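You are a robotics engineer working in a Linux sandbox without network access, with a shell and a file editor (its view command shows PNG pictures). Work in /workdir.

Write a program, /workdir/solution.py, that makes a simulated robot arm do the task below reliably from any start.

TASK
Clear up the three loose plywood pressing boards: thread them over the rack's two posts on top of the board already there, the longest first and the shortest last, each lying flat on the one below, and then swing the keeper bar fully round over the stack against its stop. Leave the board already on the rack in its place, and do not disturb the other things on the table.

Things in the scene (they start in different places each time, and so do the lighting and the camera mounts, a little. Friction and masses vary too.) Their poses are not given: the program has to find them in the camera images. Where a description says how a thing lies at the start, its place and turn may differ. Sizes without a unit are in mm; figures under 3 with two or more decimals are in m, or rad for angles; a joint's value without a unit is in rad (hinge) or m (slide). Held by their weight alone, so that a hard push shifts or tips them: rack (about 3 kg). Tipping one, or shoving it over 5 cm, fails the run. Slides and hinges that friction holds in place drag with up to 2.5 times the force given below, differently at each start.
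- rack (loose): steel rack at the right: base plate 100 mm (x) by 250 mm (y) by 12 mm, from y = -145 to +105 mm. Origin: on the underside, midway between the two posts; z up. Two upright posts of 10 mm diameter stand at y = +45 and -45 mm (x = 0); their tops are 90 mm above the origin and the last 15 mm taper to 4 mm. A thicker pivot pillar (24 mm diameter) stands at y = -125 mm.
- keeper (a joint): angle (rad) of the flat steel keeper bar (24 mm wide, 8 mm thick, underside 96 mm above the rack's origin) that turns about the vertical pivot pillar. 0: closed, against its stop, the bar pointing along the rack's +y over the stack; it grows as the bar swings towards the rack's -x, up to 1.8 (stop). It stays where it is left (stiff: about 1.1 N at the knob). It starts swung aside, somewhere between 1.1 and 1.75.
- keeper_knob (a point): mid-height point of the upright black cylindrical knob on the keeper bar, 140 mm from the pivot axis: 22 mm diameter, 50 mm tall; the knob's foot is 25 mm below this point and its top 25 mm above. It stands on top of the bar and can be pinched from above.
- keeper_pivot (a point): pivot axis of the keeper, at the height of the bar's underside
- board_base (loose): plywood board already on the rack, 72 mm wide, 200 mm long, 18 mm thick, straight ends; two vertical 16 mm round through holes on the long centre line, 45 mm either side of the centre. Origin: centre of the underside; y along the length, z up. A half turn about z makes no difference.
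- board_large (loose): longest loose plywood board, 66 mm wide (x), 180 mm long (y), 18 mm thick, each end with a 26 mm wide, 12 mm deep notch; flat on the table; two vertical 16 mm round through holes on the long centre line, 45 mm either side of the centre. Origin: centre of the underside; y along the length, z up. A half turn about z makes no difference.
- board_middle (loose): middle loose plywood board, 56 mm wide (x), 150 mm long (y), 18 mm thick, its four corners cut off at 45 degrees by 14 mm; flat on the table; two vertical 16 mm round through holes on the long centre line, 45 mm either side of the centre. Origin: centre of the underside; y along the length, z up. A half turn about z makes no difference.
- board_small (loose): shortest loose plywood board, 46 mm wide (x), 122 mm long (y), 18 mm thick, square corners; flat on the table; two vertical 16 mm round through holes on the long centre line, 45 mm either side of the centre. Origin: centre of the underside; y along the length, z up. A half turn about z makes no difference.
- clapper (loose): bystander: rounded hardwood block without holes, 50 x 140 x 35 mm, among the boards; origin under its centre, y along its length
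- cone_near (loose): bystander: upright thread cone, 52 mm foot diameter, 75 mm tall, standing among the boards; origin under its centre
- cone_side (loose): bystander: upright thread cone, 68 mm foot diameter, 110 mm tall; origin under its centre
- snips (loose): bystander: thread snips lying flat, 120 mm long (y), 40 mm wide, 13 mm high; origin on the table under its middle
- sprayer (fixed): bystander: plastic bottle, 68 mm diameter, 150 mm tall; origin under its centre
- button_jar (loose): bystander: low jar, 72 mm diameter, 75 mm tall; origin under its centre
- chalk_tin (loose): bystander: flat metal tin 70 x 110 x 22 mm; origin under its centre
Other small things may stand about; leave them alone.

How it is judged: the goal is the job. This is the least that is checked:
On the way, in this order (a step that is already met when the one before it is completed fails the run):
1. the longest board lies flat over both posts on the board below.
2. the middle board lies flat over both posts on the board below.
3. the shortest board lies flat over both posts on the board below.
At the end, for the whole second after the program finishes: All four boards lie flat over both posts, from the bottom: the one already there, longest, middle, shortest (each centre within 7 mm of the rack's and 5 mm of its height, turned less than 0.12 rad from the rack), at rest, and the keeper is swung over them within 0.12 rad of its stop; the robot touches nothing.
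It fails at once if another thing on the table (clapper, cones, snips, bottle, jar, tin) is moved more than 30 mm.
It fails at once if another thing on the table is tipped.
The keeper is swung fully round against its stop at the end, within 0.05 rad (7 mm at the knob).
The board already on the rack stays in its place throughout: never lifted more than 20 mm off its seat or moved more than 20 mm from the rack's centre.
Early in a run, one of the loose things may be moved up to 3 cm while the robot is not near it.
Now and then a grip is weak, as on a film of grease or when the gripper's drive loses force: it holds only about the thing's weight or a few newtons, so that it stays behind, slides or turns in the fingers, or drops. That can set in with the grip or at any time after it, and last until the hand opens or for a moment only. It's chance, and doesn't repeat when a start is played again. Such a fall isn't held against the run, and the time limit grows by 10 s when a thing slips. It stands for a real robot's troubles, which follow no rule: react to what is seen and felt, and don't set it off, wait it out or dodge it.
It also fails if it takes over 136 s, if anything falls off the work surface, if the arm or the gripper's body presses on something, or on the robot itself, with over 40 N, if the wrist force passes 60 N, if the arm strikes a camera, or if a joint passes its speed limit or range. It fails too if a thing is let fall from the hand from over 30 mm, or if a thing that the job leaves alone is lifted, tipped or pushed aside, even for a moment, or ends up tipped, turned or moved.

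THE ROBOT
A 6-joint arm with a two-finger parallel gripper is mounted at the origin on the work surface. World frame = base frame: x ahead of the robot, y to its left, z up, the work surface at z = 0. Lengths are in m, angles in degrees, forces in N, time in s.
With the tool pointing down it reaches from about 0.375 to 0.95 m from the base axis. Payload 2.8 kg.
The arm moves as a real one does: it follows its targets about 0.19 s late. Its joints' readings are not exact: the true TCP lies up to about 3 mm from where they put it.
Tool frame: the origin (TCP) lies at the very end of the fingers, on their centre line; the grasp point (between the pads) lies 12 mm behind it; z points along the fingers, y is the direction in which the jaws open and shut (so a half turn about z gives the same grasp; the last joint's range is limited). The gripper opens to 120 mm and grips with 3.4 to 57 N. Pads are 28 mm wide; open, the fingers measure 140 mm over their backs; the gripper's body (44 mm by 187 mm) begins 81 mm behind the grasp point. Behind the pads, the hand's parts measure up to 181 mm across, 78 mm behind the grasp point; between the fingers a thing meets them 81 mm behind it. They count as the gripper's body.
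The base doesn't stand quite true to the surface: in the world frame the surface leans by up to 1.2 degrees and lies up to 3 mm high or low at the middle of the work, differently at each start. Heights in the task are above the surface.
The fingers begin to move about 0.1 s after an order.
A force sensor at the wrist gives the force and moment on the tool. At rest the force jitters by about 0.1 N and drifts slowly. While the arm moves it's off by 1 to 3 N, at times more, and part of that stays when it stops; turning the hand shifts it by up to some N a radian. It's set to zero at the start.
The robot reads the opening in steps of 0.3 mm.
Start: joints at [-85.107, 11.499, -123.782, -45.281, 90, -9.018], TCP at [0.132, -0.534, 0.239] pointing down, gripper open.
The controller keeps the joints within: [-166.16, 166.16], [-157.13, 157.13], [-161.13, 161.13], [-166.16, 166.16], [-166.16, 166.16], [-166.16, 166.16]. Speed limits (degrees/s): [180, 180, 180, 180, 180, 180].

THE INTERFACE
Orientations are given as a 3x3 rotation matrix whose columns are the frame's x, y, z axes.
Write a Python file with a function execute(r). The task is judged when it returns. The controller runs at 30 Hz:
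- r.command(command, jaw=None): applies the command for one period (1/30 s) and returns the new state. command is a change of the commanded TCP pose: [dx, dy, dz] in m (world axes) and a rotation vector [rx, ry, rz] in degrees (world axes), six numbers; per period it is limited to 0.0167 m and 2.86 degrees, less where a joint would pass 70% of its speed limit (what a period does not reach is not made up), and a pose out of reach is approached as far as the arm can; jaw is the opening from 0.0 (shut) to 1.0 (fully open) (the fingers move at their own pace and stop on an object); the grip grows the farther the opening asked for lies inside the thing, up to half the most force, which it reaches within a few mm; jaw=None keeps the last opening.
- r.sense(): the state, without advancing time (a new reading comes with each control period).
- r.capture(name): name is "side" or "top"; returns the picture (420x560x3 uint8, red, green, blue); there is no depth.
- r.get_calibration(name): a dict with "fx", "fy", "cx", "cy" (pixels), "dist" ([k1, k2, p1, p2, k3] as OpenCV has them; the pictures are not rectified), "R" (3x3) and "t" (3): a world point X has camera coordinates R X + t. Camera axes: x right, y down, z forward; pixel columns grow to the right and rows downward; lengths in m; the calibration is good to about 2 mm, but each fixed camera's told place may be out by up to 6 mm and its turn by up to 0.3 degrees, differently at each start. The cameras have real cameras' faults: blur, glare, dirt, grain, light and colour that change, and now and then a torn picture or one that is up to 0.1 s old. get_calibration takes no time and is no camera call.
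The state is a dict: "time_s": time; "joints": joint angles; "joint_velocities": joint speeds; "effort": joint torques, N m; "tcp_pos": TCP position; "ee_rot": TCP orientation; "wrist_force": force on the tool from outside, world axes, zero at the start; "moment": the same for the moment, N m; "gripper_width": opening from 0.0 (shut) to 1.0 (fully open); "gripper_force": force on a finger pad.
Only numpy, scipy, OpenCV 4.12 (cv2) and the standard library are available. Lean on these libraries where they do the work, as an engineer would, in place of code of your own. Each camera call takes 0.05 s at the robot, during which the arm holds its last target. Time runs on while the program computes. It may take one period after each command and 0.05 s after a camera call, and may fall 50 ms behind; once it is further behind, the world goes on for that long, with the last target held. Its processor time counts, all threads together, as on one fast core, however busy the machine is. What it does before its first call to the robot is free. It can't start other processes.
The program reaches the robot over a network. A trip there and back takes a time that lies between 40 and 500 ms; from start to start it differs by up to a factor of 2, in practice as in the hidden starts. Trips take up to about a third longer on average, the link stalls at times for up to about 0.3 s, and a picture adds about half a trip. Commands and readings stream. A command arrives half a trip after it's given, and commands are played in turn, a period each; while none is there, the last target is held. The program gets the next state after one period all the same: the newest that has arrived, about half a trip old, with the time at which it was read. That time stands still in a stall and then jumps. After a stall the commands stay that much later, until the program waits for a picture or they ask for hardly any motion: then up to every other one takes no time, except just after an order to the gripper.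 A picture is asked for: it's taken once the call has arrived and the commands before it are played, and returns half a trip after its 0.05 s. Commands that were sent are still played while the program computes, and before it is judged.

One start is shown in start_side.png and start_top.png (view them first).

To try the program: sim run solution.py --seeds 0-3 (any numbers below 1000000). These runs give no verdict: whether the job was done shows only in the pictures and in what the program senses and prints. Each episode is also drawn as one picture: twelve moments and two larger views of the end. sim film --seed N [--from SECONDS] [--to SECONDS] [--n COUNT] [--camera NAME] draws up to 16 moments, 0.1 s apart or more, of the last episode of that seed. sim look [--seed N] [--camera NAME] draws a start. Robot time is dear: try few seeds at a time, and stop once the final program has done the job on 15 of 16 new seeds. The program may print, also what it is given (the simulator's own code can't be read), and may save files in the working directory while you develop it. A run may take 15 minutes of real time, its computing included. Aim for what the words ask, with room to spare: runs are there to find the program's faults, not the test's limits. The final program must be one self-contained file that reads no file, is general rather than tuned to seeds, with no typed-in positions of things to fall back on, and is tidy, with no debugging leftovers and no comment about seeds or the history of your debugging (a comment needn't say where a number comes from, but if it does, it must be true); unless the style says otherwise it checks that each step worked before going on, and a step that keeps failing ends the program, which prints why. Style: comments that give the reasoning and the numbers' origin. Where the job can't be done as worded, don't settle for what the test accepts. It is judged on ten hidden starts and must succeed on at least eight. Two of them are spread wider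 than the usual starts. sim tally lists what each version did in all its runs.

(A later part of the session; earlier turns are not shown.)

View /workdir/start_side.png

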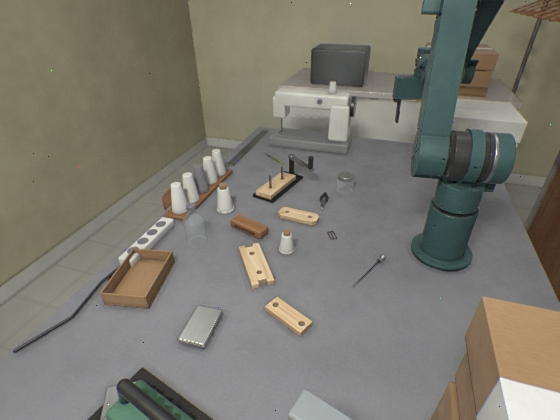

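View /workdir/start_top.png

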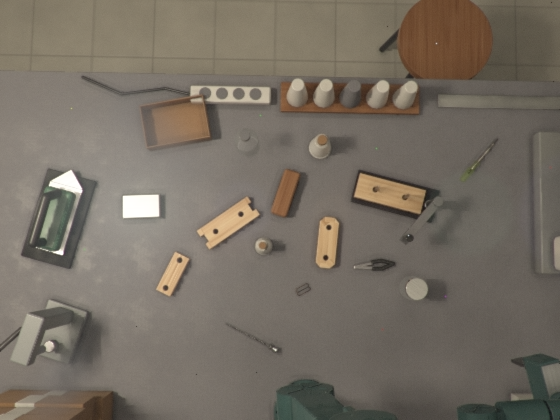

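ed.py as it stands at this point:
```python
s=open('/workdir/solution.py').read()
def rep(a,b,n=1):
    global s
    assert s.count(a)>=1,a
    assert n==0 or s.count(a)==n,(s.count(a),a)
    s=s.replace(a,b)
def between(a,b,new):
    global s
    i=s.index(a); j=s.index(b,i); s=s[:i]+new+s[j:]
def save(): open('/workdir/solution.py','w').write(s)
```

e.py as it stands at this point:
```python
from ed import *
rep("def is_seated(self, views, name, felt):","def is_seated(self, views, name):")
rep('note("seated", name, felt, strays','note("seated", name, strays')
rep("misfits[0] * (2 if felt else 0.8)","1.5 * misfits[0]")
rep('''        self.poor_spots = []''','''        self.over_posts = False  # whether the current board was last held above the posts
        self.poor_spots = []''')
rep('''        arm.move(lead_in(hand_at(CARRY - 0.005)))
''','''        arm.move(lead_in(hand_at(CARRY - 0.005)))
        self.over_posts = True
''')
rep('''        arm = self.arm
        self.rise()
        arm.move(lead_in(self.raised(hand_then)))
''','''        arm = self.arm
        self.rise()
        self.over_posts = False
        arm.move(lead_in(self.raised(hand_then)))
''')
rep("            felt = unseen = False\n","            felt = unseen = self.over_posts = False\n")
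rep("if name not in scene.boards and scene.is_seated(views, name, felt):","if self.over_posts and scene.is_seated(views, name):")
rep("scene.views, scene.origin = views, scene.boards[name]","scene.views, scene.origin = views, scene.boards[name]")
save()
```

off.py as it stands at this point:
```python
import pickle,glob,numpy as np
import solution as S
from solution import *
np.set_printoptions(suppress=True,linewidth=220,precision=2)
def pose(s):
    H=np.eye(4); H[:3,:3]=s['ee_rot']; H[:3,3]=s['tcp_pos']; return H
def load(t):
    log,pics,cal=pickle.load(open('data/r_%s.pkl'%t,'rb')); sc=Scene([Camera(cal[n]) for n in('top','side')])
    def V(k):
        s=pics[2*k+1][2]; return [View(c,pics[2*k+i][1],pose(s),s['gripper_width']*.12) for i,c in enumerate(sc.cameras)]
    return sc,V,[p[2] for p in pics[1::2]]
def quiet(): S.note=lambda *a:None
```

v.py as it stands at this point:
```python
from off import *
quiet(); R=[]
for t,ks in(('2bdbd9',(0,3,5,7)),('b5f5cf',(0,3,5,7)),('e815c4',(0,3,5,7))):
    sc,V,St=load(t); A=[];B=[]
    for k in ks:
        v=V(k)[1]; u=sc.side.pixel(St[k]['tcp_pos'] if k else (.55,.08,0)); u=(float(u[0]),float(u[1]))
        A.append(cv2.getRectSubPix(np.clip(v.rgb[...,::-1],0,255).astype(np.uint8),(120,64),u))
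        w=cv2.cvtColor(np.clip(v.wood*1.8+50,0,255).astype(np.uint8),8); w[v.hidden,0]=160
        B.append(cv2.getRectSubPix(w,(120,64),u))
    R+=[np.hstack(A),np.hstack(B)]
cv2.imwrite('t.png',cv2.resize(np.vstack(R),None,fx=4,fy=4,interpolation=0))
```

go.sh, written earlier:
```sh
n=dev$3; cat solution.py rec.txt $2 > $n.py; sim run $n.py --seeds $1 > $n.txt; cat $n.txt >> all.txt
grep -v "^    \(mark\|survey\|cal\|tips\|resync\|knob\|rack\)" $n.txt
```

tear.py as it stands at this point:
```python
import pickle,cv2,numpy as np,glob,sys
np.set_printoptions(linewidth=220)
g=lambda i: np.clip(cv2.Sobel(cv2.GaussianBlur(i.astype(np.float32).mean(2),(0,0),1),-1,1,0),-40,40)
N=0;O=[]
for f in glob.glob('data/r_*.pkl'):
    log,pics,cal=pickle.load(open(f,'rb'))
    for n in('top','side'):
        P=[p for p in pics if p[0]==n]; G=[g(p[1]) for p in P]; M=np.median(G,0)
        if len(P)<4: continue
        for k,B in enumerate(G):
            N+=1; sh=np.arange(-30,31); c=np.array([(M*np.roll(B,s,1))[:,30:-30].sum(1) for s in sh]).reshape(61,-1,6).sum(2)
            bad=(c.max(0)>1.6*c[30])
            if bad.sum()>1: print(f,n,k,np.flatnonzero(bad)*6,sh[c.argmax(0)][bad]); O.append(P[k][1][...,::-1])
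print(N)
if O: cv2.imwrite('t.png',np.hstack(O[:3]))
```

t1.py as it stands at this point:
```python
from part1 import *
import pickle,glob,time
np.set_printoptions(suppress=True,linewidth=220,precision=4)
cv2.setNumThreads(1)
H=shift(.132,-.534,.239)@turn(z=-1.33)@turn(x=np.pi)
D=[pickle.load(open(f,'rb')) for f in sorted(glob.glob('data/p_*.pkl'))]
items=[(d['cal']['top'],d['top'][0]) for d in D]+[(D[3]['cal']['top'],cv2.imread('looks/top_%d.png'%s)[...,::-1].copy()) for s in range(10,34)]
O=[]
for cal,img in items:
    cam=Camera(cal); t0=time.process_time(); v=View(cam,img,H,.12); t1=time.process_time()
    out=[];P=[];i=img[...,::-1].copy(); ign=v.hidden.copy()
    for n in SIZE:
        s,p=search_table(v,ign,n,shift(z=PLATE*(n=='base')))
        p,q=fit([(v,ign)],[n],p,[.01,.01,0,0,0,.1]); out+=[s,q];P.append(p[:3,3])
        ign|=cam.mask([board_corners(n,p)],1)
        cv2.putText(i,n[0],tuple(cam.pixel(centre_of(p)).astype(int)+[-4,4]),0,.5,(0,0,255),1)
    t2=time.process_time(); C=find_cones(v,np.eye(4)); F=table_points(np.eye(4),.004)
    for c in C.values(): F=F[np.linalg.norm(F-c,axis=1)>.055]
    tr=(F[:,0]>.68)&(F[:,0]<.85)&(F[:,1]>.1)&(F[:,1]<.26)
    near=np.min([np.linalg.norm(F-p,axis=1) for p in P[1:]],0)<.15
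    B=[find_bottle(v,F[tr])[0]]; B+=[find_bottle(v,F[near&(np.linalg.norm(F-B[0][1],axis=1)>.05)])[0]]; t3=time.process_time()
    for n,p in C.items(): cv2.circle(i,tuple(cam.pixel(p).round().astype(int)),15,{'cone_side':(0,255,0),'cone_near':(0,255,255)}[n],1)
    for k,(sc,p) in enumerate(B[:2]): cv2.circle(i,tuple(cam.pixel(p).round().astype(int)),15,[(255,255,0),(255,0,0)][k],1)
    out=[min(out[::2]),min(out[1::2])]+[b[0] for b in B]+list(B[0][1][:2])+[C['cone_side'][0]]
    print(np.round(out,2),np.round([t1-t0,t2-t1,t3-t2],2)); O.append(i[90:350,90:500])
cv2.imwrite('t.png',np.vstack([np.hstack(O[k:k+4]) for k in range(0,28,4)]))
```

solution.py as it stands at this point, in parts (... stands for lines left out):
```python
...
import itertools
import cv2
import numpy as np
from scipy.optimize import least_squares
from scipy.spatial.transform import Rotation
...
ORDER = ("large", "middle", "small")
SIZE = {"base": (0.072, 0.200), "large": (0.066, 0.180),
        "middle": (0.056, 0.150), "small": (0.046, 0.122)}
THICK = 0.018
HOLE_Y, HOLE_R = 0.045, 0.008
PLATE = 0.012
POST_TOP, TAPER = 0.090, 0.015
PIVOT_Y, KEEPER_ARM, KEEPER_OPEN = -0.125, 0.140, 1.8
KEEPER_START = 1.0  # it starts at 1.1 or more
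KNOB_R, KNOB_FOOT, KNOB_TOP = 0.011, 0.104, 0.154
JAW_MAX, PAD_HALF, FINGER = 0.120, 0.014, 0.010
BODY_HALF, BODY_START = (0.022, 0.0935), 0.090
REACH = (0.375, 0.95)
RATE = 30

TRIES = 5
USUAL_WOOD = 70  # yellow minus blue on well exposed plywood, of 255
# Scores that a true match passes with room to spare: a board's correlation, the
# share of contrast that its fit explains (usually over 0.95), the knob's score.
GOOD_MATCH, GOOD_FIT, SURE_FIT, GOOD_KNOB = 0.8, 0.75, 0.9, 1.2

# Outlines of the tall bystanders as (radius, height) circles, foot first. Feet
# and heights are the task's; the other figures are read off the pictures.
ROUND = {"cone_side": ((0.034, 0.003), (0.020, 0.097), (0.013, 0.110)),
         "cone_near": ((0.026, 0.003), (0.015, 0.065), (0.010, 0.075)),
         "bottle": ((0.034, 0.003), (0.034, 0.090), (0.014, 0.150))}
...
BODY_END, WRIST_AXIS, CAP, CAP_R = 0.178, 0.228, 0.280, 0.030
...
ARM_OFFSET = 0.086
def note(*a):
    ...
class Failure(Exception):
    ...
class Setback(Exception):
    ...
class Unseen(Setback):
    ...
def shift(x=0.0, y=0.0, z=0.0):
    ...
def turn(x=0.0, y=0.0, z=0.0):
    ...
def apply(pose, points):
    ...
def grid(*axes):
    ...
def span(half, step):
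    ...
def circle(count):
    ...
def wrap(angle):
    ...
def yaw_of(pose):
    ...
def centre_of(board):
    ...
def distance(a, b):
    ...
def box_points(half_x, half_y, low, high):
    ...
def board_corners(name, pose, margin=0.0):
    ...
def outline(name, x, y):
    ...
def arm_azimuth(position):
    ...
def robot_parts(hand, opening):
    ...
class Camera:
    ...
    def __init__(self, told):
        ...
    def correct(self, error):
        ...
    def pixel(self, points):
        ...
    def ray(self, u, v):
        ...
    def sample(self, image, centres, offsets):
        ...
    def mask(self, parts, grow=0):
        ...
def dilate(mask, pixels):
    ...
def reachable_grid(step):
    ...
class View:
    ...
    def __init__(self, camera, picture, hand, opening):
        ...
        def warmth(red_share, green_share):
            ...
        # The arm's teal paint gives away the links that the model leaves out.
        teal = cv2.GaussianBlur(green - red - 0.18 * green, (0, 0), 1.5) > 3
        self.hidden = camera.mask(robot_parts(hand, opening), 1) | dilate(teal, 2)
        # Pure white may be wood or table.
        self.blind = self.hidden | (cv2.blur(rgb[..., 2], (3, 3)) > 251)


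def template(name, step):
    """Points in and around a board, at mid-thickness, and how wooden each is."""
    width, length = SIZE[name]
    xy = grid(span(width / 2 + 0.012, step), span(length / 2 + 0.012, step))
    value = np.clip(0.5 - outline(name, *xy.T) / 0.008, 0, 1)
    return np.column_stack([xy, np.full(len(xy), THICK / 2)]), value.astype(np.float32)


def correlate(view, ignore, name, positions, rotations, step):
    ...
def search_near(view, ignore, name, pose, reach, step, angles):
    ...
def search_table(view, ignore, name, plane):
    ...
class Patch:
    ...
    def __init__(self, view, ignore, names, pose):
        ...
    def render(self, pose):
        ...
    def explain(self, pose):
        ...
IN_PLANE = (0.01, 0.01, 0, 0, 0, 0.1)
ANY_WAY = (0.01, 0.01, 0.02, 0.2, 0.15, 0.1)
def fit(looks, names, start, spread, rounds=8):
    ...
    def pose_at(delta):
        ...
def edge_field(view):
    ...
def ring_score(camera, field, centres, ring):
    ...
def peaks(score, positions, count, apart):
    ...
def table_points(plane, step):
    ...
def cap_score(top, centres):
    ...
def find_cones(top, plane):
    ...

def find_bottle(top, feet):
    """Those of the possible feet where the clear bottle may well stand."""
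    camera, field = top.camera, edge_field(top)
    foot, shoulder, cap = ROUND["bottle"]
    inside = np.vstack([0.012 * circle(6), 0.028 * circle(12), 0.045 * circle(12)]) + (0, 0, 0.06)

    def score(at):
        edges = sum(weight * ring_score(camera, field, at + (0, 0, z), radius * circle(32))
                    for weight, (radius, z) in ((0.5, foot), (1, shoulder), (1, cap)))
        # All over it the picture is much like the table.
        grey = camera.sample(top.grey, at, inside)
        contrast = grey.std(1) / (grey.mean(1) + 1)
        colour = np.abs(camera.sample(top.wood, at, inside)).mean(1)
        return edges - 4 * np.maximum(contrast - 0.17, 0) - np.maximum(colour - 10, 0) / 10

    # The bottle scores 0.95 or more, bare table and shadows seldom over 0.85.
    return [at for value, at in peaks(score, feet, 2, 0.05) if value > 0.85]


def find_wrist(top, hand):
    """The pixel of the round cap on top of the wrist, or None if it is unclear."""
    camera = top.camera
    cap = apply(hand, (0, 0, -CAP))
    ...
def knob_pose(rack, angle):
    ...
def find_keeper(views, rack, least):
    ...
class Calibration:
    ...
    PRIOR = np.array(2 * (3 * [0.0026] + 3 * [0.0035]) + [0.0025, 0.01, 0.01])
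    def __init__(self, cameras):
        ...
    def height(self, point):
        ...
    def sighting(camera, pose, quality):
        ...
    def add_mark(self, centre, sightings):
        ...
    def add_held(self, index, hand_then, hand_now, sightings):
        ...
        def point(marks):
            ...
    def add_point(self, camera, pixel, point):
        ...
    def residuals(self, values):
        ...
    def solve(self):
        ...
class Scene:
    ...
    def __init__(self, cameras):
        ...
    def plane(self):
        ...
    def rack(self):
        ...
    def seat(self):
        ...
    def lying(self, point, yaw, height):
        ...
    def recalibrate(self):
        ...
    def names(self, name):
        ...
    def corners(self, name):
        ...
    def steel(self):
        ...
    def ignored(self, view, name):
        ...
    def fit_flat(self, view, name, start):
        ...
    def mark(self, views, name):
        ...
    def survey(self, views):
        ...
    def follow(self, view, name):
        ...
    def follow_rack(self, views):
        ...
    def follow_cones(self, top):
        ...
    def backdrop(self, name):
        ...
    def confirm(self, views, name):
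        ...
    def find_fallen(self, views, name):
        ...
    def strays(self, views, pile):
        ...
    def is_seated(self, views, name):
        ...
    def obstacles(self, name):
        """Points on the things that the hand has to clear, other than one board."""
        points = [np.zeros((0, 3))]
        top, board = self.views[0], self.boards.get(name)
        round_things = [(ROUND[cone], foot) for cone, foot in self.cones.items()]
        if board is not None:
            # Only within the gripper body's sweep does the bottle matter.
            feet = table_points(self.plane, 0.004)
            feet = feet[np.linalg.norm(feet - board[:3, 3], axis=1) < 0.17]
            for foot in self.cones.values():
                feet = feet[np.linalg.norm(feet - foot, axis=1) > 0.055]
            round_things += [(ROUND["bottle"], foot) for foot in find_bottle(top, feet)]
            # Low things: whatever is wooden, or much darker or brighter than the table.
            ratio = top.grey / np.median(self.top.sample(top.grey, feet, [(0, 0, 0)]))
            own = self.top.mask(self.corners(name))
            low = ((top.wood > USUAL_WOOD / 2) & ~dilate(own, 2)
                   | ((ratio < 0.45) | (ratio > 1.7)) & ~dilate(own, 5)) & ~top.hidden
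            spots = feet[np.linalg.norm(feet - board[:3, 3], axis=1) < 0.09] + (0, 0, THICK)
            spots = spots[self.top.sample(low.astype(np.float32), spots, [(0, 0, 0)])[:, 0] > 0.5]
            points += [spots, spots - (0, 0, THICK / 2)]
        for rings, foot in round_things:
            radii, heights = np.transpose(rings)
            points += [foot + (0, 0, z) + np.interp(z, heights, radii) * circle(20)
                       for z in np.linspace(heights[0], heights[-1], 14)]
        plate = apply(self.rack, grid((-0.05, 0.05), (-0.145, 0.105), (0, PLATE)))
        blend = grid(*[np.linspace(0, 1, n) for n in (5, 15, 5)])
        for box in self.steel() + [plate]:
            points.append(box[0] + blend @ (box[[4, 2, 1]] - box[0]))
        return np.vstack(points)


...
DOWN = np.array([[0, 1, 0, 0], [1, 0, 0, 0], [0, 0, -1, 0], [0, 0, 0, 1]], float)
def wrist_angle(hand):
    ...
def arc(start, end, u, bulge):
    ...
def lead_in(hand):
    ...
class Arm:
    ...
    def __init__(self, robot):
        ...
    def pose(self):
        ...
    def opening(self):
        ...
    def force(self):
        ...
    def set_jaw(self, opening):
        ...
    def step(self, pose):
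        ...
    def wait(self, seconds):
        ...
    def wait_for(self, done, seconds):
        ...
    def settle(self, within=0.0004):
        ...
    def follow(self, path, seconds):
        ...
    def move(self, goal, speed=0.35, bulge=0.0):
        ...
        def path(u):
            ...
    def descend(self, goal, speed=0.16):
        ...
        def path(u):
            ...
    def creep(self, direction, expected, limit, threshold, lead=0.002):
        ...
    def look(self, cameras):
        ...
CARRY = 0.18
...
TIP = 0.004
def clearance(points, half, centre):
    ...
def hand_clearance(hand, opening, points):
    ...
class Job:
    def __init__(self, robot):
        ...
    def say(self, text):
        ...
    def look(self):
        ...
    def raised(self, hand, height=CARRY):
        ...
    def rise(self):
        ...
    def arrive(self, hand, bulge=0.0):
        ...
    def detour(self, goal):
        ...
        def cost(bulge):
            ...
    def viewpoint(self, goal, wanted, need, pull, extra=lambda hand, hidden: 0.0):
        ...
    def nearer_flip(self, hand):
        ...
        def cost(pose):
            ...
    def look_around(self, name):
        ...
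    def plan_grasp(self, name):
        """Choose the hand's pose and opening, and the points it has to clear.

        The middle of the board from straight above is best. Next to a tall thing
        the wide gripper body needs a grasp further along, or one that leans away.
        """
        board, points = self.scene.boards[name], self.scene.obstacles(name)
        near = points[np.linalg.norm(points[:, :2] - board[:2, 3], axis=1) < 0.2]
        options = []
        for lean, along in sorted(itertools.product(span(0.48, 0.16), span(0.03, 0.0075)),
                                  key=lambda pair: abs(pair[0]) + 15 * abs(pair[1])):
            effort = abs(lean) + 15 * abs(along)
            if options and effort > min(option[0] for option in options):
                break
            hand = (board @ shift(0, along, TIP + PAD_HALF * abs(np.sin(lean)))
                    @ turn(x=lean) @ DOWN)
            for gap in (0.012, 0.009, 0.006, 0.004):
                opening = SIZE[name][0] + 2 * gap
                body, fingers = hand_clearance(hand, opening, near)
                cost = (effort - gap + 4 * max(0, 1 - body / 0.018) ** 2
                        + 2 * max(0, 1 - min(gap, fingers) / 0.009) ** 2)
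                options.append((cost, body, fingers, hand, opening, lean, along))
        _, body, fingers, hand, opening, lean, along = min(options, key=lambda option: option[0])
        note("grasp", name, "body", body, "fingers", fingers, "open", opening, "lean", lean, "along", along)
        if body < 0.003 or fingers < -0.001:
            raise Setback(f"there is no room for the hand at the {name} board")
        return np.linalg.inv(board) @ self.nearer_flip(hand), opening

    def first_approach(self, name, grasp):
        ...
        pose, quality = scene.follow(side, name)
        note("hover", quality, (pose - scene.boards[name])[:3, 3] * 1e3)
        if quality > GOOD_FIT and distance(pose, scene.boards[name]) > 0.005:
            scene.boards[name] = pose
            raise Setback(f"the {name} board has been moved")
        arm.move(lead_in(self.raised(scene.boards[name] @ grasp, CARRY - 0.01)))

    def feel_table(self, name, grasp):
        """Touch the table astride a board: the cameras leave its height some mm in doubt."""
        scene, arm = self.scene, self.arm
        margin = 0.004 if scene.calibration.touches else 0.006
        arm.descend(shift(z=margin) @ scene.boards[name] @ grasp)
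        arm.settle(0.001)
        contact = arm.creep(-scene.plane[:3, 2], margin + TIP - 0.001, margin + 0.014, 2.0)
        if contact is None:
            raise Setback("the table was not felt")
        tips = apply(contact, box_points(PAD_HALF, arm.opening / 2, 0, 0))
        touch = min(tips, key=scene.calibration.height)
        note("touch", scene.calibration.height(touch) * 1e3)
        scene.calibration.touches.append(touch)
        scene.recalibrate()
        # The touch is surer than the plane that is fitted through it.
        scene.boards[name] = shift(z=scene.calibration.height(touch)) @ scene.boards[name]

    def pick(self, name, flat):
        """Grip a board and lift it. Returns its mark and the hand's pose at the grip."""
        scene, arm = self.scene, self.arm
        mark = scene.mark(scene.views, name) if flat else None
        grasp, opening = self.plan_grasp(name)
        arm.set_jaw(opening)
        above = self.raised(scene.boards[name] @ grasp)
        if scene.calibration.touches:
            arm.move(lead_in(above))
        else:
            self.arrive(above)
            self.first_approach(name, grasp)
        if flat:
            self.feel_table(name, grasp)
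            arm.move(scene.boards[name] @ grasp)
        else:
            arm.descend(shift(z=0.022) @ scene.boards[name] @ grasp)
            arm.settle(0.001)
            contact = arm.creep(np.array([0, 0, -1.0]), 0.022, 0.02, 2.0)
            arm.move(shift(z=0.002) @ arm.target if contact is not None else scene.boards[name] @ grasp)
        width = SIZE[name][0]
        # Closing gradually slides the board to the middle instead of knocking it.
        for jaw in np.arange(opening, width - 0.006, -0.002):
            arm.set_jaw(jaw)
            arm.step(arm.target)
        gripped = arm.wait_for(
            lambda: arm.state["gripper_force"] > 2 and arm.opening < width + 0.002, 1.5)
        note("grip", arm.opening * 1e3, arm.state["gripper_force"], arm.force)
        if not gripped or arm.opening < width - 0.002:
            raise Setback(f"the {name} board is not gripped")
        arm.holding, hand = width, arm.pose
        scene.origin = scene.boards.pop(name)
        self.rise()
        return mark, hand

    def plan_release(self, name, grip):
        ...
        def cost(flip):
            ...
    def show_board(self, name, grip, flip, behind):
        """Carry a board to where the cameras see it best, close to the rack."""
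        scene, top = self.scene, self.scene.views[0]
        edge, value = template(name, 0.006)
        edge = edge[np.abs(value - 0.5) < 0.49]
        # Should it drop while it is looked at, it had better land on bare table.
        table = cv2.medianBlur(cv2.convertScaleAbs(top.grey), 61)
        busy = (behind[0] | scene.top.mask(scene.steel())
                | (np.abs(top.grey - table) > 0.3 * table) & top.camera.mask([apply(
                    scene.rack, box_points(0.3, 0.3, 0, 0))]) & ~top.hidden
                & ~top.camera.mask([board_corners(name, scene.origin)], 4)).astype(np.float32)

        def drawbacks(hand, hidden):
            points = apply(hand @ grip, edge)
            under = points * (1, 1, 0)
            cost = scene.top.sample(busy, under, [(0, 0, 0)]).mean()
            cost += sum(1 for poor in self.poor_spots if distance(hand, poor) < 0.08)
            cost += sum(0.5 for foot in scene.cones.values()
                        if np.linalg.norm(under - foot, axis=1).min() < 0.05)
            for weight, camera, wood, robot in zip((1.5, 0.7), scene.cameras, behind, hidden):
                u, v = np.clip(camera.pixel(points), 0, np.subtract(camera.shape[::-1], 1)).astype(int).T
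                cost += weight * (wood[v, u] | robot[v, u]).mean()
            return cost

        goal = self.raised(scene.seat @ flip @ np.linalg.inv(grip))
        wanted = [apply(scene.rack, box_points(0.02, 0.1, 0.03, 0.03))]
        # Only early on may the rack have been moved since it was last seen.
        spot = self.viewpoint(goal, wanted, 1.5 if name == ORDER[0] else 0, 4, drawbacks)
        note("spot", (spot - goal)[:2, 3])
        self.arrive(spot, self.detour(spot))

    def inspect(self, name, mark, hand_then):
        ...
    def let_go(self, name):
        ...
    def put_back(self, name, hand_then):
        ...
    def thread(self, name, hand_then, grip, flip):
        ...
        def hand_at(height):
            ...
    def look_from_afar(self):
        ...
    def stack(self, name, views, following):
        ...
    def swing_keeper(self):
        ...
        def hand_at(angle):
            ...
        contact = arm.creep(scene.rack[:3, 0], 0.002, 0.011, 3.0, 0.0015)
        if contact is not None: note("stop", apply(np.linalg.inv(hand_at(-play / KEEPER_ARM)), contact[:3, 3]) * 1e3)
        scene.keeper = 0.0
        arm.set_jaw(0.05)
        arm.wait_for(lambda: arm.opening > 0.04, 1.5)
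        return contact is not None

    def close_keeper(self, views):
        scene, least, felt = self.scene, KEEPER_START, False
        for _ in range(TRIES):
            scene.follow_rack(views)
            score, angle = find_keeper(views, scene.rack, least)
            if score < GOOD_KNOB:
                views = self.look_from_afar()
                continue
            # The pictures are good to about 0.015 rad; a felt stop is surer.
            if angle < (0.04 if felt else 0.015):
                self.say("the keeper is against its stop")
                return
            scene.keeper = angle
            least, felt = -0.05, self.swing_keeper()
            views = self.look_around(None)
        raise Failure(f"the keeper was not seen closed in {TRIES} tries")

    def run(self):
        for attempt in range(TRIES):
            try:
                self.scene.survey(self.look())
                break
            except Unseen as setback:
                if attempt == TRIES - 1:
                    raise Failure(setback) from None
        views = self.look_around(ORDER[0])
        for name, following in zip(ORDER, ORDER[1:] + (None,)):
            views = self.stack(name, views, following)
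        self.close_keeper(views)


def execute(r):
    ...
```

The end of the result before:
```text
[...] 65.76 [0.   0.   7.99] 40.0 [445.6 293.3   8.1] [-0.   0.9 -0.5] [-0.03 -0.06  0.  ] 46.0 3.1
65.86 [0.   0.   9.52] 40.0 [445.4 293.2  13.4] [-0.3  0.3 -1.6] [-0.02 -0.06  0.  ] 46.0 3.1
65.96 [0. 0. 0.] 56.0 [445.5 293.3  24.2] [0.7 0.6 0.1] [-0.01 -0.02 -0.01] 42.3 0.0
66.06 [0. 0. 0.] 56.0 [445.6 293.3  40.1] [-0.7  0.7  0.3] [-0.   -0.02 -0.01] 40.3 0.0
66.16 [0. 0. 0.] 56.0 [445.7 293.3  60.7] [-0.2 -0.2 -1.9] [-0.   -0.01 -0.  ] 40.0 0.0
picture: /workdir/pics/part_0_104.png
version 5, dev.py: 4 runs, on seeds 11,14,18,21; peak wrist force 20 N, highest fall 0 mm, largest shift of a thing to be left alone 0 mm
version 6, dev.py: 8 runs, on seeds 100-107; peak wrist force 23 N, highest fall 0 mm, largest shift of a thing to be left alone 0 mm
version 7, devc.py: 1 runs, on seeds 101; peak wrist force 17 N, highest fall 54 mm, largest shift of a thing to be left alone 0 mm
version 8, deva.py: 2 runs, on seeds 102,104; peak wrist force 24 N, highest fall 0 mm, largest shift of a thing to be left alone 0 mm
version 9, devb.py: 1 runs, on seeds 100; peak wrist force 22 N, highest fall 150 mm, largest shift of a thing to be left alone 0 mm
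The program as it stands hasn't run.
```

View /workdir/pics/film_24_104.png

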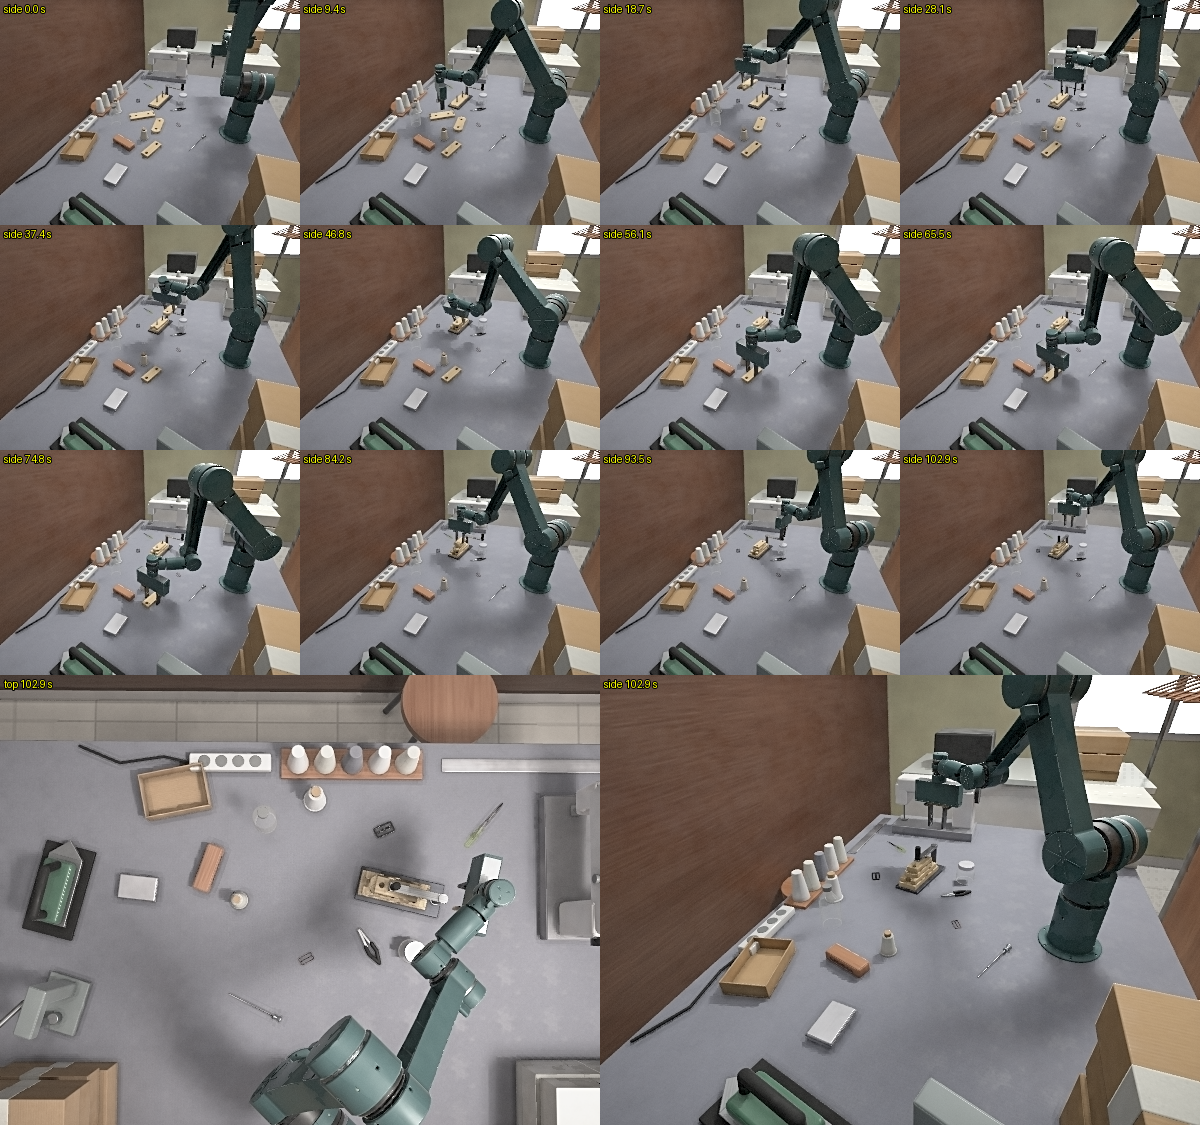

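```bash
cd /workdir; cat > e.py <<'E'
from ed import *
rep('''def template(name''','''def standing_out(view):
    """The pixels much darker or brighter than the table around them."""
    # Flickering light lays bands along the rows; a median as wide as 180 mm finds the rest.
    level = view.grey / (np.median(view.grey[:, 100:-100], axis=1, keepdims=True) + 1)
    ratio = 100 * level / np.maximum(cv2.medianBlur(cv2.convertScaleAbs(level, alpha=100), 61), 1)
    return ((ratio < 0.55) | (ratio > 1.5)) & ~view.hidden


def template(name''')
between("            ratio = top.grey / np.median(","            spots = feet[",'''            own = self.top.mask(self.corners(name))
            low = ((top.wood > USUAL_WOOD / 2) & ~top.hidden & ~dilate(own, 2)
                   | standing_out(top) & ~dilate(own, 5))
''')
rep("axis=1) < 0.09] + (0, 0, THICK)","axis=1) < 0.11] + (0, 0, THICK)")
rep("board[:3, 3], axis=1) < 0.17]","board[:3, 3], axis=1) < 0.16]")
between("        table = cv2.medianBlur(","        def drawbacks",'''        own = scene.top.mask([board_corners(name, scene.origin)], 4)
        busy = (behind[0] | scene.top.mask(scene.steel()) | standing_out(top) & ~own).astype(np.float32)

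''')
rep("span(0.48, 0.16), span(0.03, 0.0075)),","span(0.48, 0.16), span(SIZE[name][1] / 2 - 0.03, 0.0075)),")
rep('''            for gap in (0.012''','''            if lean and not REACH[0] + 0.02 < np.hypot(*apply(hand, (0, 0, -WRIST_AXIS))[:2]) < 0.85:
                continue
            for gap in (0.012''')
rep('''        if body < 0.003 or fingers < -0.001:
            raise Setback(f"there is no room for the hand at the {name} board")
        return np.linalg.inv(board) @ self.nearer_flip(hand), opening
''','''        if body < 0.002:
            raise Setback(f"there is no room for the hand at the {name} board")
        return np.linalg.inv(board) @ self.nearer_flip(hand), opening, fingers < 0.003
''')
rep('''"""Choose the hand's pose and opening, and the points it has to clear.''','''"""The hand's pose on a board, its opening, and whether the fingers' room is tight.''')
between("    def feel_table","        width = SIZE[name][0]\n        # Closing",'''    def feel_table(self, name, grasp, margin):
        """Touch the table astride a board: the cameras leave its height some mm in doubt."""
        scene, arm = self.scene, self.arm
        arm.descend(shift(z=margin) @ scene.boards[name] @ grasp)
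        arm.settle(0.001)
        contact = arm.creep(-scene.plane[:3, 2], margin + TIP - 0.001, margin + 0.014, 2.0)
        if contact is None:
            raise Setback("the table was not felt")
        tips = apply(contact, box_points(PAD_HALF, arm.opening / 2, 0, 0))
        touch = min(tips, key=scene.calibration.height)
        note("touch", scene.calibration.height(touch) * 1e3)
        if scene.calibration.height(touch) > 0.009:
            raise Setback(f"the fingers landed on something beside the {name} board")
        scene.calibration.touches.append(touch)
        scene.recalibrate()
        # The touch is surer than the plane that is fitted through it.
        scene.boards[name] = shift(z=scene.calibration.height(touch)) @ scene.boards[name]

    def pick(self, name, flat):
        """Grip a board and lift it. Returns its mark and the hand's pose at the grip."""
        scene, arm = self.scene, self.arm
        mark = scene.mark(scene.views, name) if flat else None
        grasp, opening, tight = self.plan_grasp(name)
        arm.set_jaw(opening)
        above = self.raised(scene.boards[name] @ grasp)
        first = not scene.calibration.touches
        if first:
            self.arrive(above)
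            self.first_approach(name, grasp)
        else:
            arm.move(lead_in(above))
        if flat:
            # Where room is tight, feel the way down from the clapper's 35 mm.
            self.feel_table(name, grasp, 0.033 if tight else 0.006 if first else 0.004)
            arm.move(scene.boards[name] @ grasp)
        else:
            # What it lies on may be in the fingers' way: go only as deep as they can.
            arm.descend(shift(z=0.022) @ scene.boards[name] @ grasp)
            arm.settle(0.001)
            blocked = arm.creep(-scene.plane[:3, 2], 0.022, 0.019, 2.0) is not None
            arm.move(shift(z=0.002) @ arm.target if blocked else scene.boards[name] @ grasp)
''')
between("    def close_keeper","    def run(self",'''    def close_keeper(self, views):
        scene = self.scene
        scene.follow_rack(views)
        score, angle = find_keeper(views, scene.rack, KEEPER_START)
        if score > GOOD_KNOB:
            scene.keeper = angle
        for _ in range(TRIES):
            felt = self.swing_keeper()
            for look in (lambda: self.look_around(None), self.look_from_afar):
                views = look()
                scene.follow_rack(views)
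                score, scene.keeper = find_keeper(views, scene.rack, -0.05)
                if score > GOOD_KNOB:
                    break
            else:
                raise Failure("the keeper is not to be seen after its swing")
            # The pictures are only good to about 0.03 rad; they show that the knob
            # came along, and the felt stop shows that it went all the way.
            if felt and scene.keeper < 0.06:
                self.say("the keeper is against its stop")
                return
        raise Failure(f"the keeper did not reach its stop in {TRIES} tries")

''')
rep("0.8, 0.75, 0.9, 1.2","0.8, 0.75, 0.9, 1.0")
save()
E
python3 e.py; cat > v.py <<'E'
from off import *
note0=S.note; S.note=lambda *a: note0(*a) if a[0] in('grasp',) else None
class J(Job):
    def __init__(s,sc): s.scene=sc; s.arm=type('A',(),{'target':shift(.5,0,.2)@DOWN})
O=[]
for f in sorted(glob.glob('data/r_*.pkl')):
    t=f[7:13]; sc,V,St=load(t)
    if len(St)<3: continue
    print(t); sc.survey(V(0)); j=J(sc); im=np.clip(sc.views[0].rgb[...,::-1],0,255).astype(np.uint8).copy()
    for n in ORDER:
        j.plan_grasp(n); P=sc.obstacles(n)
        for p in P[::3]: u=sc.top.pixel(p).round().astype(int); im[u[1],u[0]]=(0,0,255) if p[2]>.05 else (255,255,0)
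    cv2.putText(im,t,(95,345),0,.5,(0,255,255)); O.append(im[90:350,90:500])
while len(O)%4: O.append(0*O[0])
cv2.imwrite('t.png',np.vstack([np.hstack(O[k:k+4]) for k in range(0,len(O),4)]))
E
OMP_NUM_THREADS=1 python3 v.py | grep -v "lean 0.0 along 0.0"; python3 tear.py | tail -5; python3 v.py >/dev/null
```

View /workdir/t.png

```text
0c8769
grasp small body 0.021 fingers 0.023 open 0.07 lean 0.48 along 0.0
27f80c
2bdbd9
grasp middle body 0.02 fingers 0.045 open 0.08 lean -0.16 along 0.008
38464b
4de231
grasp small body 0.017 fingers 0.011 open 0.07 lean -0.48 along 0.008
4e76db
655166
8ca6f1
b5f5cf
bb9fc6
e815c4
e85057
f96256
data/r_8ca6f1.pkl top 8 [288 294] [ 11 -16]
data/r_0c8769.pkl top 9 [282 360] [-11  19]
data/r_2bdbd9.pkl top 3 [366 372] [-24  23]
312
```

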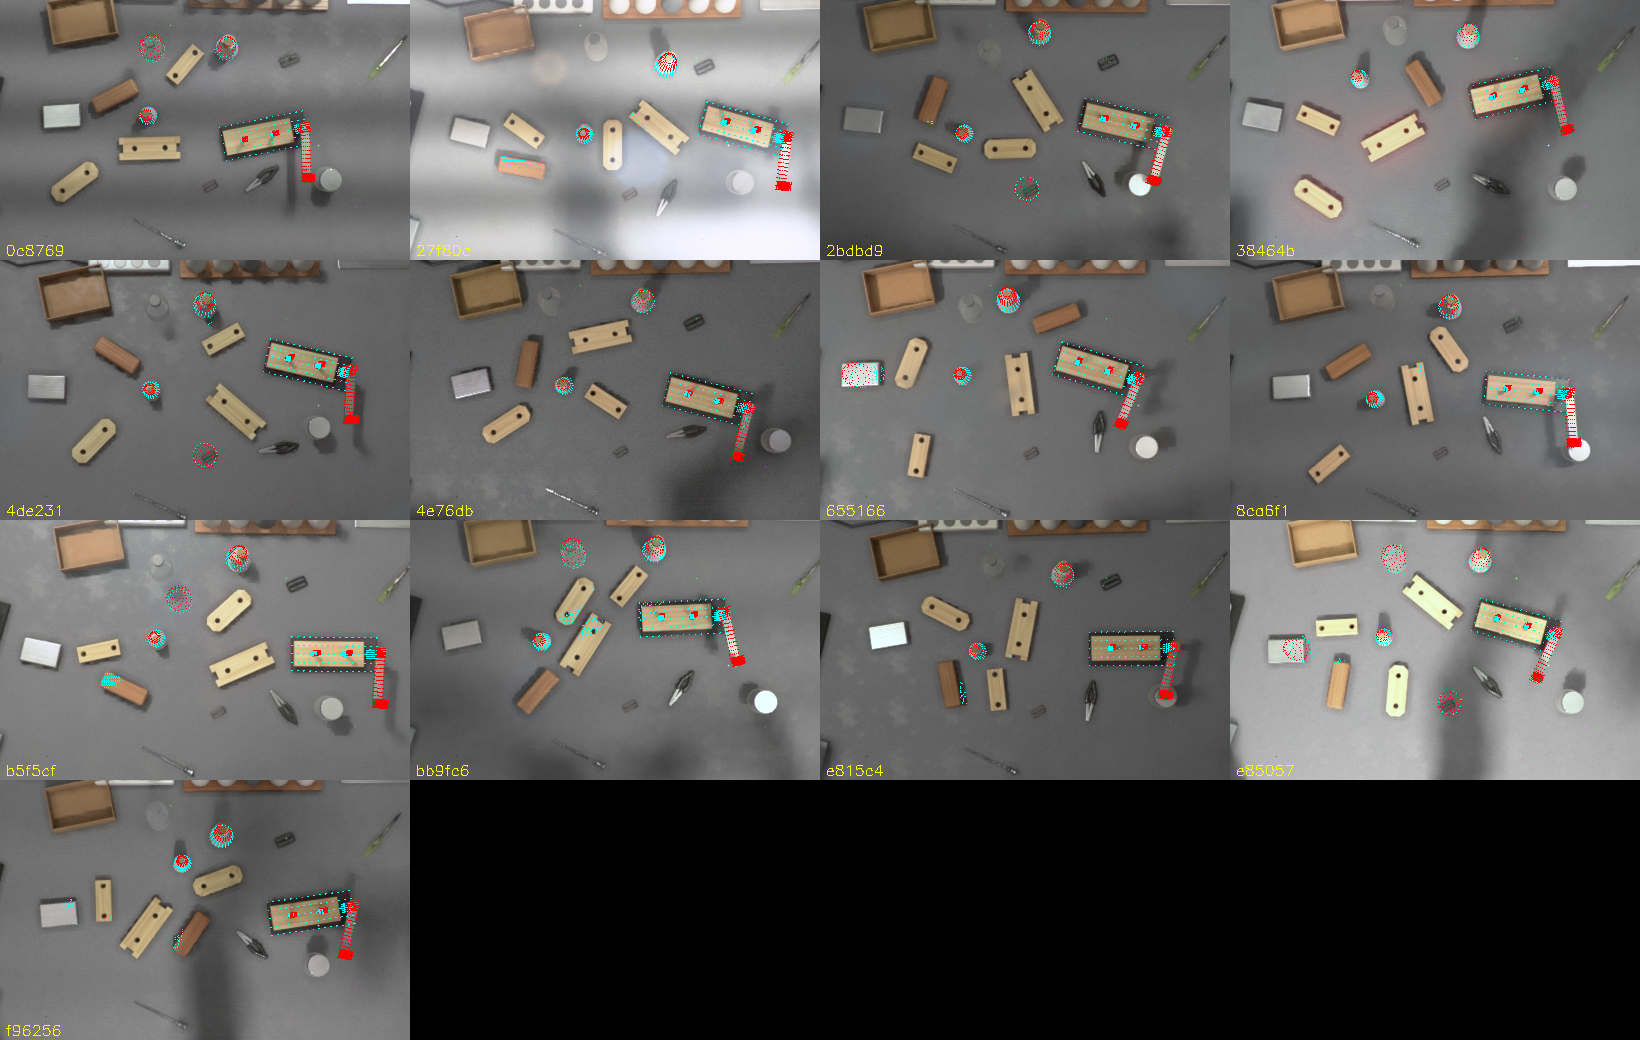

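```bash
cd /workdir; cat > v.py <<'E'
from off import *
quiet(); H=shift(.132,-.534,.239)@turn(z=-1.33)@turn(x=np.pi)
D=[pickle.load(open(f,'rb')) for f in sorted(glob.glob('data/p_*.pkl'))]
items=[(d['cal']['top'],d['top'][0]) for d in D]+[(D[3]['cal']['top'],cv2.imread('looks/top_%d.png'%s)[...,::-1].copy()) for s in range(10,34)]
for f in sorted(glob.glob('data/r_*.pkl')):
    l,p,c=pickle.load(open(f,'rb')); items.append((c['top'],p[0][1]))
T=[];Fa=[]
for cal,img in items:
    cam=Camera(cal); v=View(cam,img,H,.12); C=find_cones(v,np.eye(4)); F=table_points(np.eye(4),.004); fld=edge_field(v)
    for c in C.values(): F=F[np.linalg.norm(F-c,axis=1)>.055]
    def feats(p):
        r=[ring_score(cam,fld,p[None]+(0,0,z),rr*circle(32))[0] for rr,z in ROUND['bottle']]
        g=cam.sample(v.grey,p[None],np.vstack([.006*circle(6),.012*circle(8),.02*circle(12),.028*circle(16)])+(0,0,.05))[0]; o=cam.sample(v.grey,p[None],.05*circle(24)+(0,0,.05))[0]
        return r+[np.percentile(g,8)/np.median(o),np.median(g)/np.median(o),o.std()/o.mean(),*p[:2]]
    tr=(F[:,0]>.68)&(F[:,0]<.85)&(F[:,1]>.1)&(F[:,1]<.26)
    b=find_bottle(v,F[tr]); T.append(feats(b[0]) if b else [0]*8)
    for p in find_bottle(v,F[~tr&(F[:,0]<.8)&(F[:,1]>-.15)&(F[:,1]<.52)]): Fa.append(feats(p))
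print(np.sort(np.array(T),0)[[0,1,2,3,20,-3,-2,-1]]); print(np.array(Fa))
E
OMP_NUM_THREADS=1 python3 v.py
```

```text
[[0.01 0.34 0.24 0.83 0.96 0.01 0.72 0.11]
 [0.22 0.4  0.25 0.87 0.96 0.02 0.72 0.12]
 [0.26 0.45 0.28 0.87 0.96 0.02 0.74 0.12]
 [0.26 0.46 0.29 0.88 0.97 0.02 0.74 0.14]
 [0.4  0.63 0.42 0.95 1.07 0.03 0.78 0.18]
 [0.54 0.73 0.92 1.08 1.15 0.08 0.81 0.22]
 [0.55 0.76 0.92 1.09 1.16 0.1  0.82 0.22]
 [0.57 0.79 0.96 1.09 1.19 0.13 0.82 0.22]]
[[ 0.29  0.49  0.48  0.73  1.29  0.22  0.59  0.46]
 [ 0.41  0.49  0.45  1.6   1.68  0.33  0.59  0.51]
 [ 0.39  0.41  0.4   1.59  1.71  0.29  0.51  0.5 ]
 [ 0.17  0.17  0.6   0.71  0.95  0.03  0.37  0.04]
 [ 0.25  0.23  0.57  0.89  0.99  0.12  0.34  0.01]
 [ 0.31  0.52  0.19  1.28  1.31  0.17  0.5   0.48]
 [ 0.37  0.39  0.48  1.3   1.35  0.22  0.49  0.47]
 [-0.06  0.33  0.6   0.85  0.95  0.04  0.78  0.1 ]
 [ 0.17  0.41  0.57  0.78  1.22  0.15  0.51  0.46]
 [ 0.21  0.23  0.64  0.74  0.91  0.16  0.37  0.01]
 [ 0.36  0.25  0.53  1.09  1.15  0.18  0.48 -0.15]
 [ 0.29  0.39  0.37  1.47  1.51  0.27  0.6   0.47]
 [ 0.04  0.44  0.51  1.01  1.08  0.15  0.8   0.3 ]
 [ 0.27  0.22  0.55  0.68  0.93  0.01  0.33  0.05]
 [ 0.17  0.24  0.53  0.86  1.    0.15  0.38  0.14]
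 [-0.12  0.25  0.8   0.78  0.94  0.03  0.75  0.09]
 [ 0.12  0.18  0.62  1.    1.01  0.2   0.67  0.41]
 [ 0.34  0.17  0.55  0.76  0.93  0.05  0.33  0.03]
 [ 0.32  0.44  0.47  1.56  1.58  0.29  0.51  0.49]
 [ 0.05  0.26  0.65  0.71  1.    0.1   0.32  0.28]
 [ 0.32  0.41  0.37  0.69  0.76  0.08  0.36 -0.1 ]
 [ 0.35  0.15  0.54  0.75  0.95  0.02  0.35  0.03]
 [ 0.26  0.33  0.54  0.75  0.94  0.06  0.37  0.02]
 [ 0.27  0.2   0.54  0.74  0.95  0.02  0.36  0.03]
 [ 0.4   0.47  0.47  1.59  1.67  0.33  0.59  0.51]
 [ 0.38  0.46  0.35  1.21  1.26  0.28  0.59  0.5 ]
 [ 0.21  0.46  0.42  1.42  1.5   0.25  0.55  0.5 ]
 [ 0.14  0.18  0.61  0.79  0.95  0.01  0.36  0.01]
 [ 0.15  0.43  0.56  0.79  1.23  0.15  0.51  0.46]
 [ 0.19  0.19  0.65  0.74  0.93  0.15  0.36  0.01]]
```

```bash
cd /workdir; cat > e.py <<'E'
from ed import *
between("    def score(at):\n        edges","    # The bottle scores",'''    def score(at):
        low, middle, high = (ring_score(camera, field, at + (0, 0, z), radius * circle(32))
                             for radius, z in ROUND["bottle"])
        # The shoulder always shows, with 0.34 or more, and all over the bottle the
        # picture is much like the table.
        grey = camera.sample(top.grey, at, inside)
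        contrast = grey.std(1) / (grey.mean(1) + 1)
        colour = np.abs(camera.sample(top.wood, at, inside)).mean(1)
        return (low / 2 + middle + high - 3 * np.maximum(0.33 - middle, 0)
                - 4 * np.maximum(contrast - 0.17, 0) - np.maximum(colour - 10, 0) / 10)

''')
rep('''    foot, shoulder, cap = ROUND["bottle"]
''','')
save()
E
python3 e.py
(cat fault.txt; echo "_arm('thread','middle',27)") > f3.txt
(cat fault.txt; echo "_arm('thread','large',30)") > f4.txt
cat > f5.txt <<'E'
_i=Job.inspect; DONE=[]
def inspect(job,name,*a):
    g,f=_i(job,name,*a)
    if name=='middle' and not DONE: DONE.append(1); print('INJECT 9 mm error'); g=shift(.007,.006,0)@g
    return g,f
Job.inspect=inspect
E
(cat fault.txt | sed 's/s.left=8/s.left=2/; s/jaw+.09/jaw+.052/'; echo "_arm('show_board','large',30)") > f6.txt
sh go.sh 105 f3.txt a > oa.txt & sh go.sh 103 f4.txt b > ob.txt & sh go.sh 106 f5.txt c > oc.txt &  sh go.sh 107 f6.txt d > od.txt; wait; cat oa.txt ob.txt oc.txt od.txt | grep -v "confirm\|grip \|low \|wrist \|hover"
```

```text
seed 105: ran (85.58 s, 1.12 s of it while the program computed)
  peaks (forces smoothed over 0.04 s; joint_speed as a share of its limit): {'wrist_N': 25.18, 'joint_speed': 0.41}
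  printed:
    grasp large body 0.134 fingers 0.116 open 0.09 lean 0.0 along 0.0
    touch 2.111
      14.9 s  holding the large board
    spot [-0.     0.225]
    held large 0.975 [ 1.247  0.282 -1.185] -0.154 False 0.993 28.464
    top [ 1.258  0.404 -0.   ] -0.296
    seat [ 0.151 -0.334 -0.341]
    seated large [0, 1] [43.701 17.944]
      29.0 s  the large board is on the pile
    grasp middle body 0.078 fingers 0.08 open 0.08 lean 0.0 along 0.0
    touch -0.477
      36.2 s  holding the middle board
    spot [ 0.089 -0.011]
    held middle 0.97 [ 0.435  0.764 -1.902] 1.666 False 0.997 28.465
    top [ 0.31   0.535 -0.   ] -0.018
    INJECT 40.325 [ 0.55925812 -0.30957983  0.1783226 ]
      41.1 s  setback: the board slipped out of the fingers
    seated middle [0, 1] [40.193 21.437]
      45.0 s  the middle board is on the pile
    grasp small body 0.076 fingers 0.017 open 0.07 lean 0.0 along 0.0
    touch 1.11
      56.2 s  holding the small board
    spot [0.076 0.054]
    held small 0.822 [ 0.236  0.42  -1.909] -0.462 False 0.998 28.47
    top [-0.016  0.85   0.   ] 0.078
    seat [ 0.117 -0.381  0.294]
    seated small [0, 0] [48.776 21.449]
      71.1 s  the small board is on the pile
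    keeper [-1.57  -0.9   -1.688]
    stop [-0.265 -0.984  0.088]
      84.0 s  the keeper is against its stop
      84.0 s  done
    REC b5f5cf
seed 105 drawn, picture: /workdir/pics/film_28_105.png
1 run
seed 103: ran (109.97 s, 1.73 s of it while the program computed)
  peaks (forces smoothed over 0.04 s; joint_speed as a share of its limit): {'wrist_N': 20.35, 'joint_speed': 0.42}
  printed:
    grasp large body 0.094 fingers 0.116 open 0.09 lean 0.0 along 0.0
    touch -2.263
      18.4 s  holding the large board
    spot [-0.169  0.102]
    held large 0.988 [1.211 1.512 0.739] 0.153 False 0.997 28.498
    top [ 1.24   1.464 -0.   ] -0.088
    INJECT 22.8583 [ 0.49536238 -0.09474169  0.17540934]
      23.8 s  setback: the board slipped out of the fingers
    seated large [0, 0] [15.888  9.937]
      27.6 s  the large board is on the pile
    grasp middle body 1.0 fingers 1.0 open 0.08 lean 0.0 along 0.0
    touch -1.114
      39.7 s  setback: the board slipped out of the fingers
    search 0.948 [ 0.311  0.383 -0.004]
    fallen 0.992 0.981 [ 2.833  2.541 -5.346 -5.638]
    aslant 0.981 [ 2.833  2.541 -5.346 -5.638]
    grasp middle body 1.0 fingers 1.0 open 0.08 lean 0.0 along 0.0
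    touch -0.412
      51.3 s  holding the middle board
    spot [0.069 0.065]
    held middle 0.983 [0.772 8.685 0.398] 0.426 False 0.994 28.498
    top [ 0.806  8.54  -0.   ] -0.366
    held middle 0.985 [0.085 8.829 0.499] 0.004 False 0.994 28.498
    top [0.212 8.832 0.   ] -0.121
    seat [ 0.199 -0.547  0.796]
    seated middle [0, 0] [10.984  8.212]
      70.0 s  the middle board is on the pile
    grasp small body 0.082 fingers 0.086 open 0.07 lean 0.0 along 0.0
    touch -0.4
      78.2 s  holding the small board
    spot [0.07  0.064]
    held small 0.986 [-2.295 -0.706  0.349] 0.512 False 0.99 28.498
    top [-2.291 -0.782  0.   ] -0.122
    seat [ 0.238 -0.489  0.83 ]
    seated small [0, 0] [15.71  12.833]
      94.9 s  the small board is on the pile
    keeper [-1.634 -0.853 -1.383]
    stop [0.155 0.792 0.059]
     108.3 s  the keeper is against its stop
     108.3 s  done
    REC 38464b
seed 103 drawn, picture: /workdir/pics/film_25_103.png
1 run
seed 106: ran (122.02 s, 1.76 s of it while the program computed)
  peaks (forces smoothed over 0.04 s; joint_speed as a share of its limit): {'wrist_N': 20.91, 'joint_speed': 0.42}
  printed:
    grasp large body 0.063 fingers 0.071 open 0.09 lean 0.0 along 0.0
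    touch -0.63
      16.7 s  holding the large board
    spot [0.113 0.147]
    held large 0.994 [ 1.585  1.967 -0.969] -0.174 False 0.995 28.474
    top [1.245 2.022 0.   ] -0.188
    seat [ 0.221 -0.031 -1.237]
    seated large [0, 0] [42.816  8.866]
      32.8 s  the large board is on the pile
    grasp middle body 0.104 fingers 0.098 open 0.08 lean 0.0 along 0.0
    touch 0.746
      40.4 s  holding the middle board
    spot [0.104 0.094]
    held middle 0.997 [ 0.185 -0.012  0.312] -0.342 False 0.998 28.478
    top [0.126 0.081 0.   ] -0.185
    INJECT 9 mm error
      56.9 s  setback: the middle board met the posts
    search 0.966 [0.657 0.284 0.004]
    fallen 0.998 0.993 [-0.671 -0.813  0.566  0.424]
    aslant 0.993 [-0.671 -0.813  0.566  0.424]
    grasp middle body 0.105 fingers 0.098 open 0.08 lean 0.0 along 0.0
    touch 0.168
      68.8 s  holding the middle board
    spot [0.104 0.094]
    held middle 0.996 [ 0.185 -0.769  0.231] -0.463 False 0.998 28.501
    top [ 0.164 -0.658  0.   ] -0.418
    seat [ 0.367 -0.265 -0.814]
    seated middle [0, 0] [24.661  6.298]
      84.9 s  the middle board is on the pile
    grasp small body 0.086 fingers 0.08 open 0.07 lean 0.0 along 0.0
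    touch -0.37
      92.7 s  holding the small board
    spot [-0.093  0.023]
    held small 0.991 [ 0.08  -0.025 -2.945] -0.87 False 0.998 28.5
    top [0.122 0.574 0.   ] -0.069
    seat [-0.06  -0.249  1.494]
    seated small [0, 0] [29.451  5.861]
     107.5 s  the small board is on the pile
    keeper [-1.194 -0.683 -0.426]
    stop [0.019 0.268 0.151]
     120.4 s  the keeper is against its stop
     120.4 s  done
    REC e815c4
seed 106 drawn, picture: /workdir/pics/film_27_106.png
1 run
seed 107: ran (101.49 s, 1.97 s of it while the program computed)
  peaks (forces smoothed over 0.04 s; joint_speed as a share of its limit): {'wrist_N': 21.91, 'joint_speed': 0.54}
  printed:
    grasp large body 0.076 fingers 0.047 open 0.09 lean 0.0 along 0.0
       8.3 s  setback: the large board has been moved
    grasp large body 0.076 fingers 0.023 open 0.09 lean 0.0 along 0.0
    touch 0.306
      20.5 s  holding the large board
    spot [-0.126  0.029]
    INJECT 21.5833 [0.49247906 0.06513932 0.18434654]
      22.1 s  setback: the board slipped out of the fingers
    search 0.964 [ 0.447 -0.116  0.001]
    fallen 0.996 0.995 [36.727  1.175 32.908 -2.644]
    aslant 0.995 [36.727  1.175 32.908 -2.644]
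    grasp large body 0.097 fingers 0.007 open 0.09 lean 0.0 along 0.0
      32.8 s  holding the large board
    spot [-0.126  0.031]
    held large 0.949 [ 1.487  1.208 -1.253] -0.148 False 0.994 28.394
    top [ 1.524  1.432 -0.   ] -0.25
    seat [0.504 0.776 3.893]
    seated large [0, 0] [17.861  4.926]
      45.6 s  the large board is on the pile
    grasp middle body 0.025 fingers 0.051 open 0.08 lean 0.0 along 0.0
    touch -1.042
      53.1 s  holding the middle board
    spot [0.092 0.018]
    held middle 0.944 [0.83  1.399 0.415] 0.696 False 0.995 28.489
    top [0.984 1.09  0.   ] -0.087
    seat [ 0.3   -0.656  0.604]
    seated middle [0, 0] [8.032 4.788]
      67.4 s  the middle board is on the pile
    grasp small body 0.076 fingers 0.039 open 0.07 lean 0.0 along 0.0
    touch -0.369
      75.0 s  holding the small board
    spot [-0.092  0.011]
    held small 0.935 [ 0.631  1.816 -0.618] -1.062 False 0.995 28.476
    top [ 0.627  2.188 -0.   ] 0.075
    seat [-0.13  -0.33   0.069]
    seated small [0, 0] [10.02   6.944]
      89.5 s  the small board is on the pile
    keeper [-1.784 -0.616 -1.976]
    stop [-0.135 -1.957  0.075]
      99.9 s  the keeper is against its stop
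      99.9 s  done
    REC f96256
seed 107 drawn, picture: /workdir/pics/film_26_107.png
1 run
```

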